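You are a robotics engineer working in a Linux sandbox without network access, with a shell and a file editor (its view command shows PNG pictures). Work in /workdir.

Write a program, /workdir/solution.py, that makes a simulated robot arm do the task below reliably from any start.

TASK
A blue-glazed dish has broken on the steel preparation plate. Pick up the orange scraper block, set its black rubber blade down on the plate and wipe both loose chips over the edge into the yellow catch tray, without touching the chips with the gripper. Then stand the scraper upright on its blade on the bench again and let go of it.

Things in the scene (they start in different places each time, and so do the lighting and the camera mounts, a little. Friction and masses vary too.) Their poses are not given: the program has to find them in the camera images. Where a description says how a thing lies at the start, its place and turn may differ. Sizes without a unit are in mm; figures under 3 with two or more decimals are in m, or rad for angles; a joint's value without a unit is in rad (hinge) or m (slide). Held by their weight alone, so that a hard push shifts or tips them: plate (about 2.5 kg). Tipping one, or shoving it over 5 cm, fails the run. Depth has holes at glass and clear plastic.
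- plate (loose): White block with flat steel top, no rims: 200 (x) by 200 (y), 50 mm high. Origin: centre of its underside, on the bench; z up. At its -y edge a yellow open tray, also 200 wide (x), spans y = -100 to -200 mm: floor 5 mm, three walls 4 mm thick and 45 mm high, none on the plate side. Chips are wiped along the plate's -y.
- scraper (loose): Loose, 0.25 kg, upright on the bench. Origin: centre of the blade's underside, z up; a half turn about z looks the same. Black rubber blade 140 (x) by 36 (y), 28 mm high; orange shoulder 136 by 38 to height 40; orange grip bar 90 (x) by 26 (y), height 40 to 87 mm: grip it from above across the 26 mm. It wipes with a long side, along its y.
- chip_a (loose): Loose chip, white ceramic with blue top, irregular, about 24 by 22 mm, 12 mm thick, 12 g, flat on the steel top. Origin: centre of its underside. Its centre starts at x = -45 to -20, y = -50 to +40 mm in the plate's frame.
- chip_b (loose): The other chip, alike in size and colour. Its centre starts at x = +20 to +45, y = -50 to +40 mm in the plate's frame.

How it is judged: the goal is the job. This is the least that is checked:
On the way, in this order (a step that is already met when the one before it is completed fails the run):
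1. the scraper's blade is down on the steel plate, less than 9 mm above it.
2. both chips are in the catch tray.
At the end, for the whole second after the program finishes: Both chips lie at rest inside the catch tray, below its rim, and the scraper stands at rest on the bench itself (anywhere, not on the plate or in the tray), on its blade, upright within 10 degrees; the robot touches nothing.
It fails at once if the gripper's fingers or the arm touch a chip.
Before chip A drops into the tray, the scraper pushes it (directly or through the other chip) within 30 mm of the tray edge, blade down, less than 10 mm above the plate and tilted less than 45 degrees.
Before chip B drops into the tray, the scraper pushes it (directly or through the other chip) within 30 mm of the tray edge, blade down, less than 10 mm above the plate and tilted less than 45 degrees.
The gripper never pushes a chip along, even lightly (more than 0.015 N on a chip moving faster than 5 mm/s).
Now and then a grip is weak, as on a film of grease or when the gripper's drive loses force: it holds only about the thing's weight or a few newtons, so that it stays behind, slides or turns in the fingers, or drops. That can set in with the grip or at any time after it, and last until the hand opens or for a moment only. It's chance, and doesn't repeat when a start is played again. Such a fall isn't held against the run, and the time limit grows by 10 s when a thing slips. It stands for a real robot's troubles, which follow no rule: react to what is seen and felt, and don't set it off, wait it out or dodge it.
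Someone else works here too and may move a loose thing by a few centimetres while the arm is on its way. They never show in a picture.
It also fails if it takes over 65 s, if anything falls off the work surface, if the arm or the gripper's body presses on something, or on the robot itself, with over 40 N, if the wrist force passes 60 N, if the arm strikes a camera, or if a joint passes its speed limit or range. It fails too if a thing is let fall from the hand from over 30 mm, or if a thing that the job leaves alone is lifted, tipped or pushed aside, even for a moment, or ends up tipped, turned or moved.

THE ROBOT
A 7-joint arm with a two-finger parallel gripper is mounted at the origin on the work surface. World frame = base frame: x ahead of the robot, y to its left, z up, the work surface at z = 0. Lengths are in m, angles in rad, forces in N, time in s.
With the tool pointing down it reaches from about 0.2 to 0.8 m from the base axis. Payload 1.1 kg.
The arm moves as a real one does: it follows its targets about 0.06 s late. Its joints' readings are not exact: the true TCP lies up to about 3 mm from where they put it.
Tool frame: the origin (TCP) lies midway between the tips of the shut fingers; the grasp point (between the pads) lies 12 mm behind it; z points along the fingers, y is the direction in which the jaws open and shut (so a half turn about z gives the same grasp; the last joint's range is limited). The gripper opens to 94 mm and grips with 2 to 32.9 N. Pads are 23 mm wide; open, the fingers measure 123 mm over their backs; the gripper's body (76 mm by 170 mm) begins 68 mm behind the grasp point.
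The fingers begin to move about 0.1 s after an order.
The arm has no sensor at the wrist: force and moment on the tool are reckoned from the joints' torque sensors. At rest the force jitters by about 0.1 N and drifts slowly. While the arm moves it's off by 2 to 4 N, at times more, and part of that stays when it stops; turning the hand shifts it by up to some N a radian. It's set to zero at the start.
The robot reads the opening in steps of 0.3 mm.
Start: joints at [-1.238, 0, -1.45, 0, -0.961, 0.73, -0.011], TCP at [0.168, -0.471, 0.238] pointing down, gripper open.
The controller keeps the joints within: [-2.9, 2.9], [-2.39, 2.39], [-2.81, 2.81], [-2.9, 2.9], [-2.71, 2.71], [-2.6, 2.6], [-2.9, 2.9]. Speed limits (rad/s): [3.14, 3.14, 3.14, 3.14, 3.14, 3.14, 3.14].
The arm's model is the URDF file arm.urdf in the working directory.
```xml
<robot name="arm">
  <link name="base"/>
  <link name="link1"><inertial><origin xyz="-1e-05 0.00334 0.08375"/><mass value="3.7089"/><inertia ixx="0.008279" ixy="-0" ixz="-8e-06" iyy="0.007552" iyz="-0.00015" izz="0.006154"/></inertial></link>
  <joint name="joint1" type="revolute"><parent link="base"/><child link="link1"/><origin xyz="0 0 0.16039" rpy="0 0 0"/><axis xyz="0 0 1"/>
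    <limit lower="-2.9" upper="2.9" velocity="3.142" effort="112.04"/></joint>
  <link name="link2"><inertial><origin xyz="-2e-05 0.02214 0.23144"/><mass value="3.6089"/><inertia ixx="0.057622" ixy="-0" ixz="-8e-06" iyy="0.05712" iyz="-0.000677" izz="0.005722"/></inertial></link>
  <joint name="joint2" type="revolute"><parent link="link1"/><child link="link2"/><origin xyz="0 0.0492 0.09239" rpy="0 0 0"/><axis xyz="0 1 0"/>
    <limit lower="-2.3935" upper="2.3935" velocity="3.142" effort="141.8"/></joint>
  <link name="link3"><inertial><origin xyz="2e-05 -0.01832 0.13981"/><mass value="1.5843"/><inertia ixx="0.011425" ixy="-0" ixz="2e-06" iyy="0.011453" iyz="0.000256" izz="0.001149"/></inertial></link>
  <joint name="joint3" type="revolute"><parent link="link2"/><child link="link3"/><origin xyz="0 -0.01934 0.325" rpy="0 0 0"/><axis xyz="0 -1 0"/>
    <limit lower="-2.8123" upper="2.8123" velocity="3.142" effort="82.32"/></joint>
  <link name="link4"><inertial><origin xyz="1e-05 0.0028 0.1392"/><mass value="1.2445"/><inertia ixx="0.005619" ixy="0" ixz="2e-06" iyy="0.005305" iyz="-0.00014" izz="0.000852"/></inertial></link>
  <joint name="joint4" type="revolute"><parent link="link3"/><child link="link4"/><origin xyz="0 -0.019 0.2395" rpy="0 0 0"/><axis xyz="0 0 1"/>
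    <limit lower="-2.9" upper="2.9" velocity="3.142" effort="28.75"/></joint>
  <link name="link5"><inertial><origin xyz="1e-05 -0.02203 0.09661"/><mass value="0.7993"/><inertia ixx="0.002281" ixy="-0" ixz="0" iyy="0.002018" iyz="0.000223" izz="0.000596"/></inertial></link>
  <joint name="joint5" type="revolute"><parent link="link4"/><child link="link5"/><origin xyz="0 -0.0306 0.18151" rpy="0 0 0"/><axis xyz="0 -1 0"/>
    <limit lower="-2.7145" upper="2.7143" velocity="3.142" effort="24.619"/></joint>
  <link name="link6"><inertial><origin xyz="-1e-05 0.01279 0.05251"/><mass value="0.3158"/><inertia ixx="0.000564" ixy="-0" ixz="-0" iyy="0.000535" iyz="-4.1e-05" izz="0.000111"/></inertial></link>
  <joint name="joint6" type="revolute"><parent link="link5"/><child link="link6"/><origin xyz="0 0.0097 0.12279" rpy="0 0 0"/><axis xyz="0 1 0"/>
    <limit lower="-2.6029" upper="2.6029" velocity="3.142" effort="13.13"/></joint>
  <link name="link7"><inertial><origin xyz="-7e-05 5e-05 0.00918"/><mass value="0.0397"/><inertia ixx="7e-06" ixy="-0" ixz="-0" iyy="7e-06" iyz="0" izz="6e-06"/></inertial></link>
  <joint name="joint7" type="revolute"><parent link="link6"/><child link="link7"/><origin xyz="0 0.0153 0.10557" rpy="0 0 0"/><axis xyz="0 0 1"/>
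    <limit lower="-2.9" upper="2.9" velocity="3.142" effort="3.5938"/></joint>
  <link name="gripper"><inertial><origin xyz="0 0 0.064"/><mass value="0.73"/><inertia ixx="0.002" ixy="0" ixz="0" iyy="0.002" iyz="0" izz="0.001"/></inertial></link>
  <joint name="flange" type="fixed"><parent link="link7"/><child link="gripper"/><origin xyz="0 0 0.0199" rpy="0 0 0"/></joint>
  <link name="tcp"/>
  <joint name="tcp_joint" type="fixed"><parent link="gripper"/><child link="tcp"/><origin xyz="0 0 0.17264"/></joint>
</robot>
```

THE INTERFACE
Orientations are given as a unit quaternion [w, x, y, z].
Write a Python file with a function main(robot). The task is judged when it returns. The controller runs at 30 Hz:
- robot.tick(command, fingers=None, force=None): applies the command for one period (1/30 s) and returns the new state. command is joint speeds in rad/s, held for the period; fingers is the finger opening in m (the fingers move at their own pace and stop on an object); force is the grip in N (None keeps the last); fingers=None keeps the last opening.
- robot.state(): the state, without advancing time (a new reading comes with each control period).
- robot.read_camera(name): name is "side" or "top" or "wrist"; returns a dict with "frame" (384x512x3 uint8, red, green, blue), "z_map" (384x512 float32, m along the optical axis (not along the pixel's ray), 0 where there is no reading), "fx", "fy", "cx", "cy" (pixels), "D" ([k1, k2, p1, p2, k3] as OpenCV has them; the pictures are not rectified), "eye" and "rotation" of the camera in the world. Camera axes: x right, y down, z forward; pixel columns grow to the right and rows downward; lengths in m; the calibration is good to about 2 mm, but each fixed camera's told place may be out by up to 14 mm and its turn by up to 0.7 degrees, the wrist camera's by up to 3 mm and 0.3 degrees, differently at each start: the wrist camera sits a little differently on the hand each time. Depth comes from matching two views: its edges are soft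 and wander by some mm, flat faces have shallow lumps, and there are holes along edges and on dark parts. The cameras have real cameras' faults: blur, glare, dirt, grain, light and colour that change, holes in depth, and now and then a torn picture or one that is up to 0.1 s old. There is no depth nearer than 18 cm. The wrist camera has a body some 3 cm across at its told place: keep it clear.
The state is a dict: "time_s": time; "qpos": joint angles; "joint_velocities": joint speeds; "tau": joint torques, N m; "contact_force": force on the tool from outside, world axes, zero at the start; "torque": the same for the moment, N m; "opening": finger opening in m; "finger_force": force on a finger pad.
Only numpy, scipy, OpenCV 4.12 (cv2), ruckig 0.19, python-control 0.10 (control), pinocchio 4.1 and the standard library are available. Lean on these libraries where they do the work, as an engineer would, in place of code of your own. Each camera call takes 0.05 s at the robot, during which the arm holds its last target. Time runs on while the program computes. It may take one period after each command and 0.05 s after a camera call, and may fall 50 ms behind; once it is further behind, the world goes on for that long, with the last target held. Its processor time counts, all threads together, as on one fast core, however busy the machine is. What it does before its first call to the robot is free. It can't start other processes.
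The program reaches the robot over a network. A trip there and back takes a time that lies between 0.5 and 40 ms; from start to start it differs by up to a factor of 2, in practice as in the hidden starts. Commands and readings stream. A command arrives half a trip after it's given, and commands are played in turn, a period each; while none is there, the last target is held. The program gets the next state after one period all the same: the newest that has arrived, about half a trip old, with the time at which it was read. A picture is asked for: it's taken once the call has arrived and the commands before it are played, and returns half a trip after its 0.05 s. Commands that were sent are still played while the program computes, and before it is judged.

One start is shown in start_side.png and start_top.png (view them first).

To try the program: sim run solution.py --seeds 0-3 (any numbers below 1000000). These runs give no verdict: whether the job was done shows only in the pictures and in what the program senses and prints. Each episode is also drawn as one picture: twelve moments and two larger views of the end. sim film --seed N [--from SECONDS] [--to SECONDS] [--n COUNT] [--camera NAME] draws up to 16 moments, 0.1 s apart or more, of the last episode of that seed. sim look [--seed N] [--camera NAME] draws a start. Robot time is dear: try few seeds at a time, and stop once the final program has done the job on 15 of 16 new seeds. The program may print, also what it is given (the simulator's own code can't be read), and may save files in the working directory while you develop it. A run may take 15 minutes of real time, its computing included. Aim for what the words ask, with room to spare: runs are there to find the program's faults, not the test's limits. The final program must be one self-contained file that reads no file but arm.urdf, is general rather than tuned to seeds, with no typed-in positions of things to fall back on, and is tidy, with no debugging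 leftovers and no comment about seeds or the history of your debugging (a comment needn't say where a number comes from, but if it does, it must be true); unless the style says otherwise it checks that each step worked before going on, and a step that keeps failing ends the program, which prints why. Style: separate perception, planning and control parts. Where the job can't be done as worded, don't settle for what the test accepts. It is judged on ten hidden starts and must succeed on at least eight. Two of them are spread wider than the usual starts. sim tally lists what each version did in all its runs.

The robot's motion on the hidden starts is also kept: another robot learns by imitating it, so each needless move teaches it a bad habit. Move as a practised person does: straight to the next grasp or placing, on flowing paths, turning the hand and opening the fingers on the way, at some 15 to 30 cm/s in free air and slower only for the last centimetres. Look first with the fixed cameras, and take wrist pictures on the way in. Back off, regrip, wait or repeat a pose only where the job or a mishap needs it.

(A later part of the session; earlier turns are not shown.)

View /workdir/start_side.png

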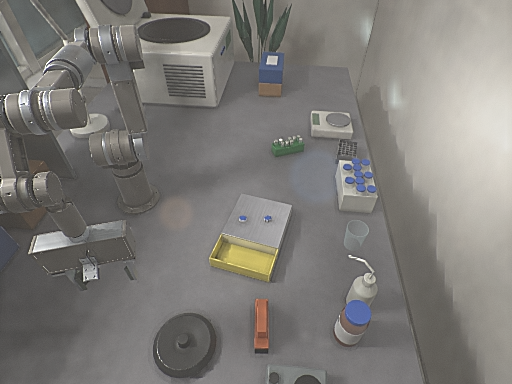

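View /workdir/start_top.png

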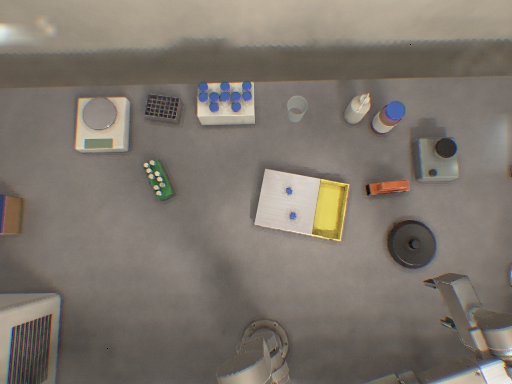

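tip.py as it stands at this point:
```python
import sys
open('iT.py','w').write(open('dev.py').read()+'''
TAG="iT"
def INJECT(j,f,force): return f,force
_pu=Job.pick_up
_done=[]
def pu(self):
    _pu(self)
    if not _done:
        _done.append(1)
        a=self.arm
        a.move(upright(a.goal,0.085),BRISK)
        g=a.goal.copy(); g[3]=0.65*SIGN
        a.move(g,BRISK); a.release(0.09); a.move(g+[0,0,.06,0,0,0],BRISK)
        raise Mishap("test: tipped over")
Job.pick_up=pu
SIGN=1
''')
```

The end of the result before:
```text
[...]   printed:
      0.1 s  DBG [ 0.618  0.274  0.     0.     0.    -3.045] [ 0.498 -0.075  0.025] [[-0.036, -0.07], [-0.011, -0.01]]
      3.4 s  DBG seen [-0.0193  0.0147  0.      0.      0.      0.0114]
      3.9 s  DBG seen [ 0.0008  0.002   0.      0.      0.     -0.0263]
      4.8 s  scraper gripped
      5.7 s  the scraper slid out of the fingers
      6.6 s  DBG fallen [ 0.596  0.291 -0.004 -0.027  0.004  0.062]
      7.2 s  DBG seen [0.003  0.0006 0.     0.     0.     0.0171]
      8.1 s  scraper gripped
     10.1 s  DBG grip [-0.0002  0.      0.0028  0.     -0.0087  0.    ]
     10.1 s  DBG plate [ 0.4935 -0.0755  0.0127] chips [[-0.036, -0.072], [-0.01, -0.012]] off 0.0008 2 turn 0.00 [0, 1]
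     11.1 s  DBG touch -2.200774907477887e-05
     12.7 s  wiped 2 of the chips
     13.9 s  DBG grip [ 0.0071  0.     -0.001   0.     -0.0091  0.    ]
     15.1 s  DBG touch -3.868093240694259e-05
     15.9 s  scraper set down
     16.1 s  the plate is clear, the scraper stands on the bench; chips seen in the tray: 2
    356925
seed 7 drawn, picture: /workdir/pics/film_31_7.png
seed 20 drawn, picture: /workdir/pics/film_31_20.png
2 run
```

```bash
cd /workdir; python3 - <<'E'
s=open('tip.py').read()
a=s.index("        a.move(upright(a.goal,0.085)");b=s.index("        raise Mishap")
s=s[:a]+'''        a.release(0.094); a.move(upright(a.goal,0.072),BRISK)
        g=a.goal.copy(); g[:2]=to_world(g,(0,0.085*SIGN)); a.move(g,0.12); a.wait(.3)
'''+s[b:]
open('tip.py','w').write(s)
E
python3 tip.py; sim run iT.py --seeds 7,22
```

```text
seed 7: ran (28.41 s, 0.85 s of it while the program computed)
  peaks (forces smoothed over 0.04 s; joint_speed as a share of its limit): {'wrist_N': 7.24, 'joint_speed': 0.53}
  printed:
      0.1 s  DBG [ 0.45  -0.363  0.     0.     0.    -2.754] [ 0.455  0.059 -0.186] [[0.067, 0.054], [0.006, 0.076]]
      1.4 s  DBG seen [ 0.0033  0.0018  0.      0.      0.     -0.0258]
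      1.8 s  DBG seen [ 0.0004 -0.0006  0.      0.      0.     -0.0016]
      2.7 s  scraper gripped
      4.6 s  test: tipped over
      5.5 s  DBG fallen [ 0.436 -0.326  0.019  1.581  0.04  -2.812]
      5.5 s  the scraper lies on its side
      7.3 s  DBG fallen wrist [ 4.400e-01 -3.230e-01  1.500e-02  1.496e+00  2.000e-03 -2.784e+00]
     11.0 s  DBG pinch [ 0.4143 -0.2553  0.0114  0.      0.     -1.2132] None
     13.7 s  DBG stood 0.07168014694070476
     15.1 s  DBG fallen [ 0.413 -0.264 -0.002  0.026  0.015  0.37 ]
     16.4 s  DBG seen [ 0.0034 -0.0007  0.      0.      0.     -0.0077]
     16.7 s  DBG seen [-0.0003 -0.0005  0.      0.      0.      0.0203]
     17.6 s  scraper gripped
     20.0 s  DBG grip [-0.0031  0.     -0.0037  0.      0.0093  0.    ]
     20.0 s  DBG plate [ 0.4634  0.0603 -0.1895] chips [[0.069, 0.053], [0.008, 0.074]] off 0.0148 2 turn -0.04 [0, 1]
     21.2 s  DBG touch -0.0003652601657674476
     23.6 s  wiped 2 of the chips
     24.8 s  DBG grip [-0.0058  0.     -0.0015  0.      0.0035  0.    ]
     26.0 s  DBG touch -0.00021144171854692306
     26.9 s  scraper set down
     27.1 s  the plate is clear, the scraper stands on the bench; chips seen in the tray: 2
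    314975
seed 22: ran (51.48 s, 2.41 s of it while the program computed)
  peaks (forces smoothed over 0.04 s; joint_speed as a share of its limit): {'wrist_N': 2.04, 'joint_speed': 0.47}
  printed:
      0.1 s  DBG [0.504 0.34  0.    0.    0.    1.502] [0.59  0.105 0.099] [[-0.068, 0.057], [-0.038, -0.01]]
      3.4 s  DBG seen None
      3.8 s  DBG seen [ 0.003   0.0091  0.      0.      0.     -0.0095]
      4.7 s  scraper gripped
      6.6 s  test: tipped over
      7.5 s  DBG fallen [0.543 0.344 0.012 1.509 0.057 1.478]
      7.5 s  the scraper lies on its side
      9.3 s  DBG fallen wrist [ 0.544  0.347  0.037  1.46  -0.003  1.491]
     13.2 s  DBG pinch [ 0.6162  0.3416  0.0361  0.      0.     -0.0799] None
     14.1 s  the fingers did not close on the ends of the bar
     15.3 s  DBG fallen [0.544 0.345 0.01  1.462 0.041 1.473]
     15.3 s  the scraper lies on its side
     16.6 s  DBG fallen wrist [0.544 0.348 0.038 1.469 0.002 1.485]
     20.4 s  DBG pinch [ 0.6162  0.3414  0.0362  0.      0.     -0.0856] None
     21.3 s  the fingers did not close on the ends of the bar
     22.5 s  DBG fallen [0.544 0.342 0.014 1.522 0.065 1.478]
     22.5 s  the scraper lies on its side
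     23.8 s  DBG fallen wrist [ 0.544  0.347  0.036  1.444 -0.013  1.487]
     27.6 s  DBG pinch [ 0.6163  0.3412  0.0363  0.      0.     -0.084 ] None
     28.5 s  the fingers did not close on the ends of the bar
     29.7 s  DBG fallen [ 0.544  0.344  0.011 -1.487 -0.037 -1.664]
     29.7 s  the scraper lies on its side
     31.0 s  DBG fallen wrist [ 0.544  0.348  0.036  1.45  -0.002  1.488]
     34.8 s  DBG pinch [ 0.6164  0.3416  0.0361  0.      0.     -0.0833] None
     35.7 s  the fingers did not close on the ends of the bar
     36.9 s  DBG fallen [0.543 0.343 0.013 1.499 0.031 1.48 ]
     36.9 s  the scraper lies on its side
     38.2 s  DBG fallen wrist [ 0.544  0.347  0.035  1.438 -0.018  1.487]
     42.0 s  DBG pinch [ 0.6164  0.341   0.0358  0.      0.     -0.0836] None
     42.9 s  the fingers did not close on the ends of the bar
     44.2 s  DBG fallen [ 0.544  0.343  0.014 -1.51  -0.058 -1.661]
     44.2 s  the scraper lies on its side
     45.4 s  DBG fallen wrist [ 0.544  0.348  0.036  1.442 -0.016  1.485]
     49.2 s  DBG pinch [ 0.6163  0.3412  0.0363  0.      0.     -0.0855] None
     50.2 s  the fingers did not close on the ends of the bar
    Stopped too many mishaps, the last: the fingers did not close on the ends of the bar
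    323491
seed 7 drawn, picture: /workdir/pics/film_33_7.png
seed 22 drawn, picture: /workdir/pics/film_33_22.png
2 run
```

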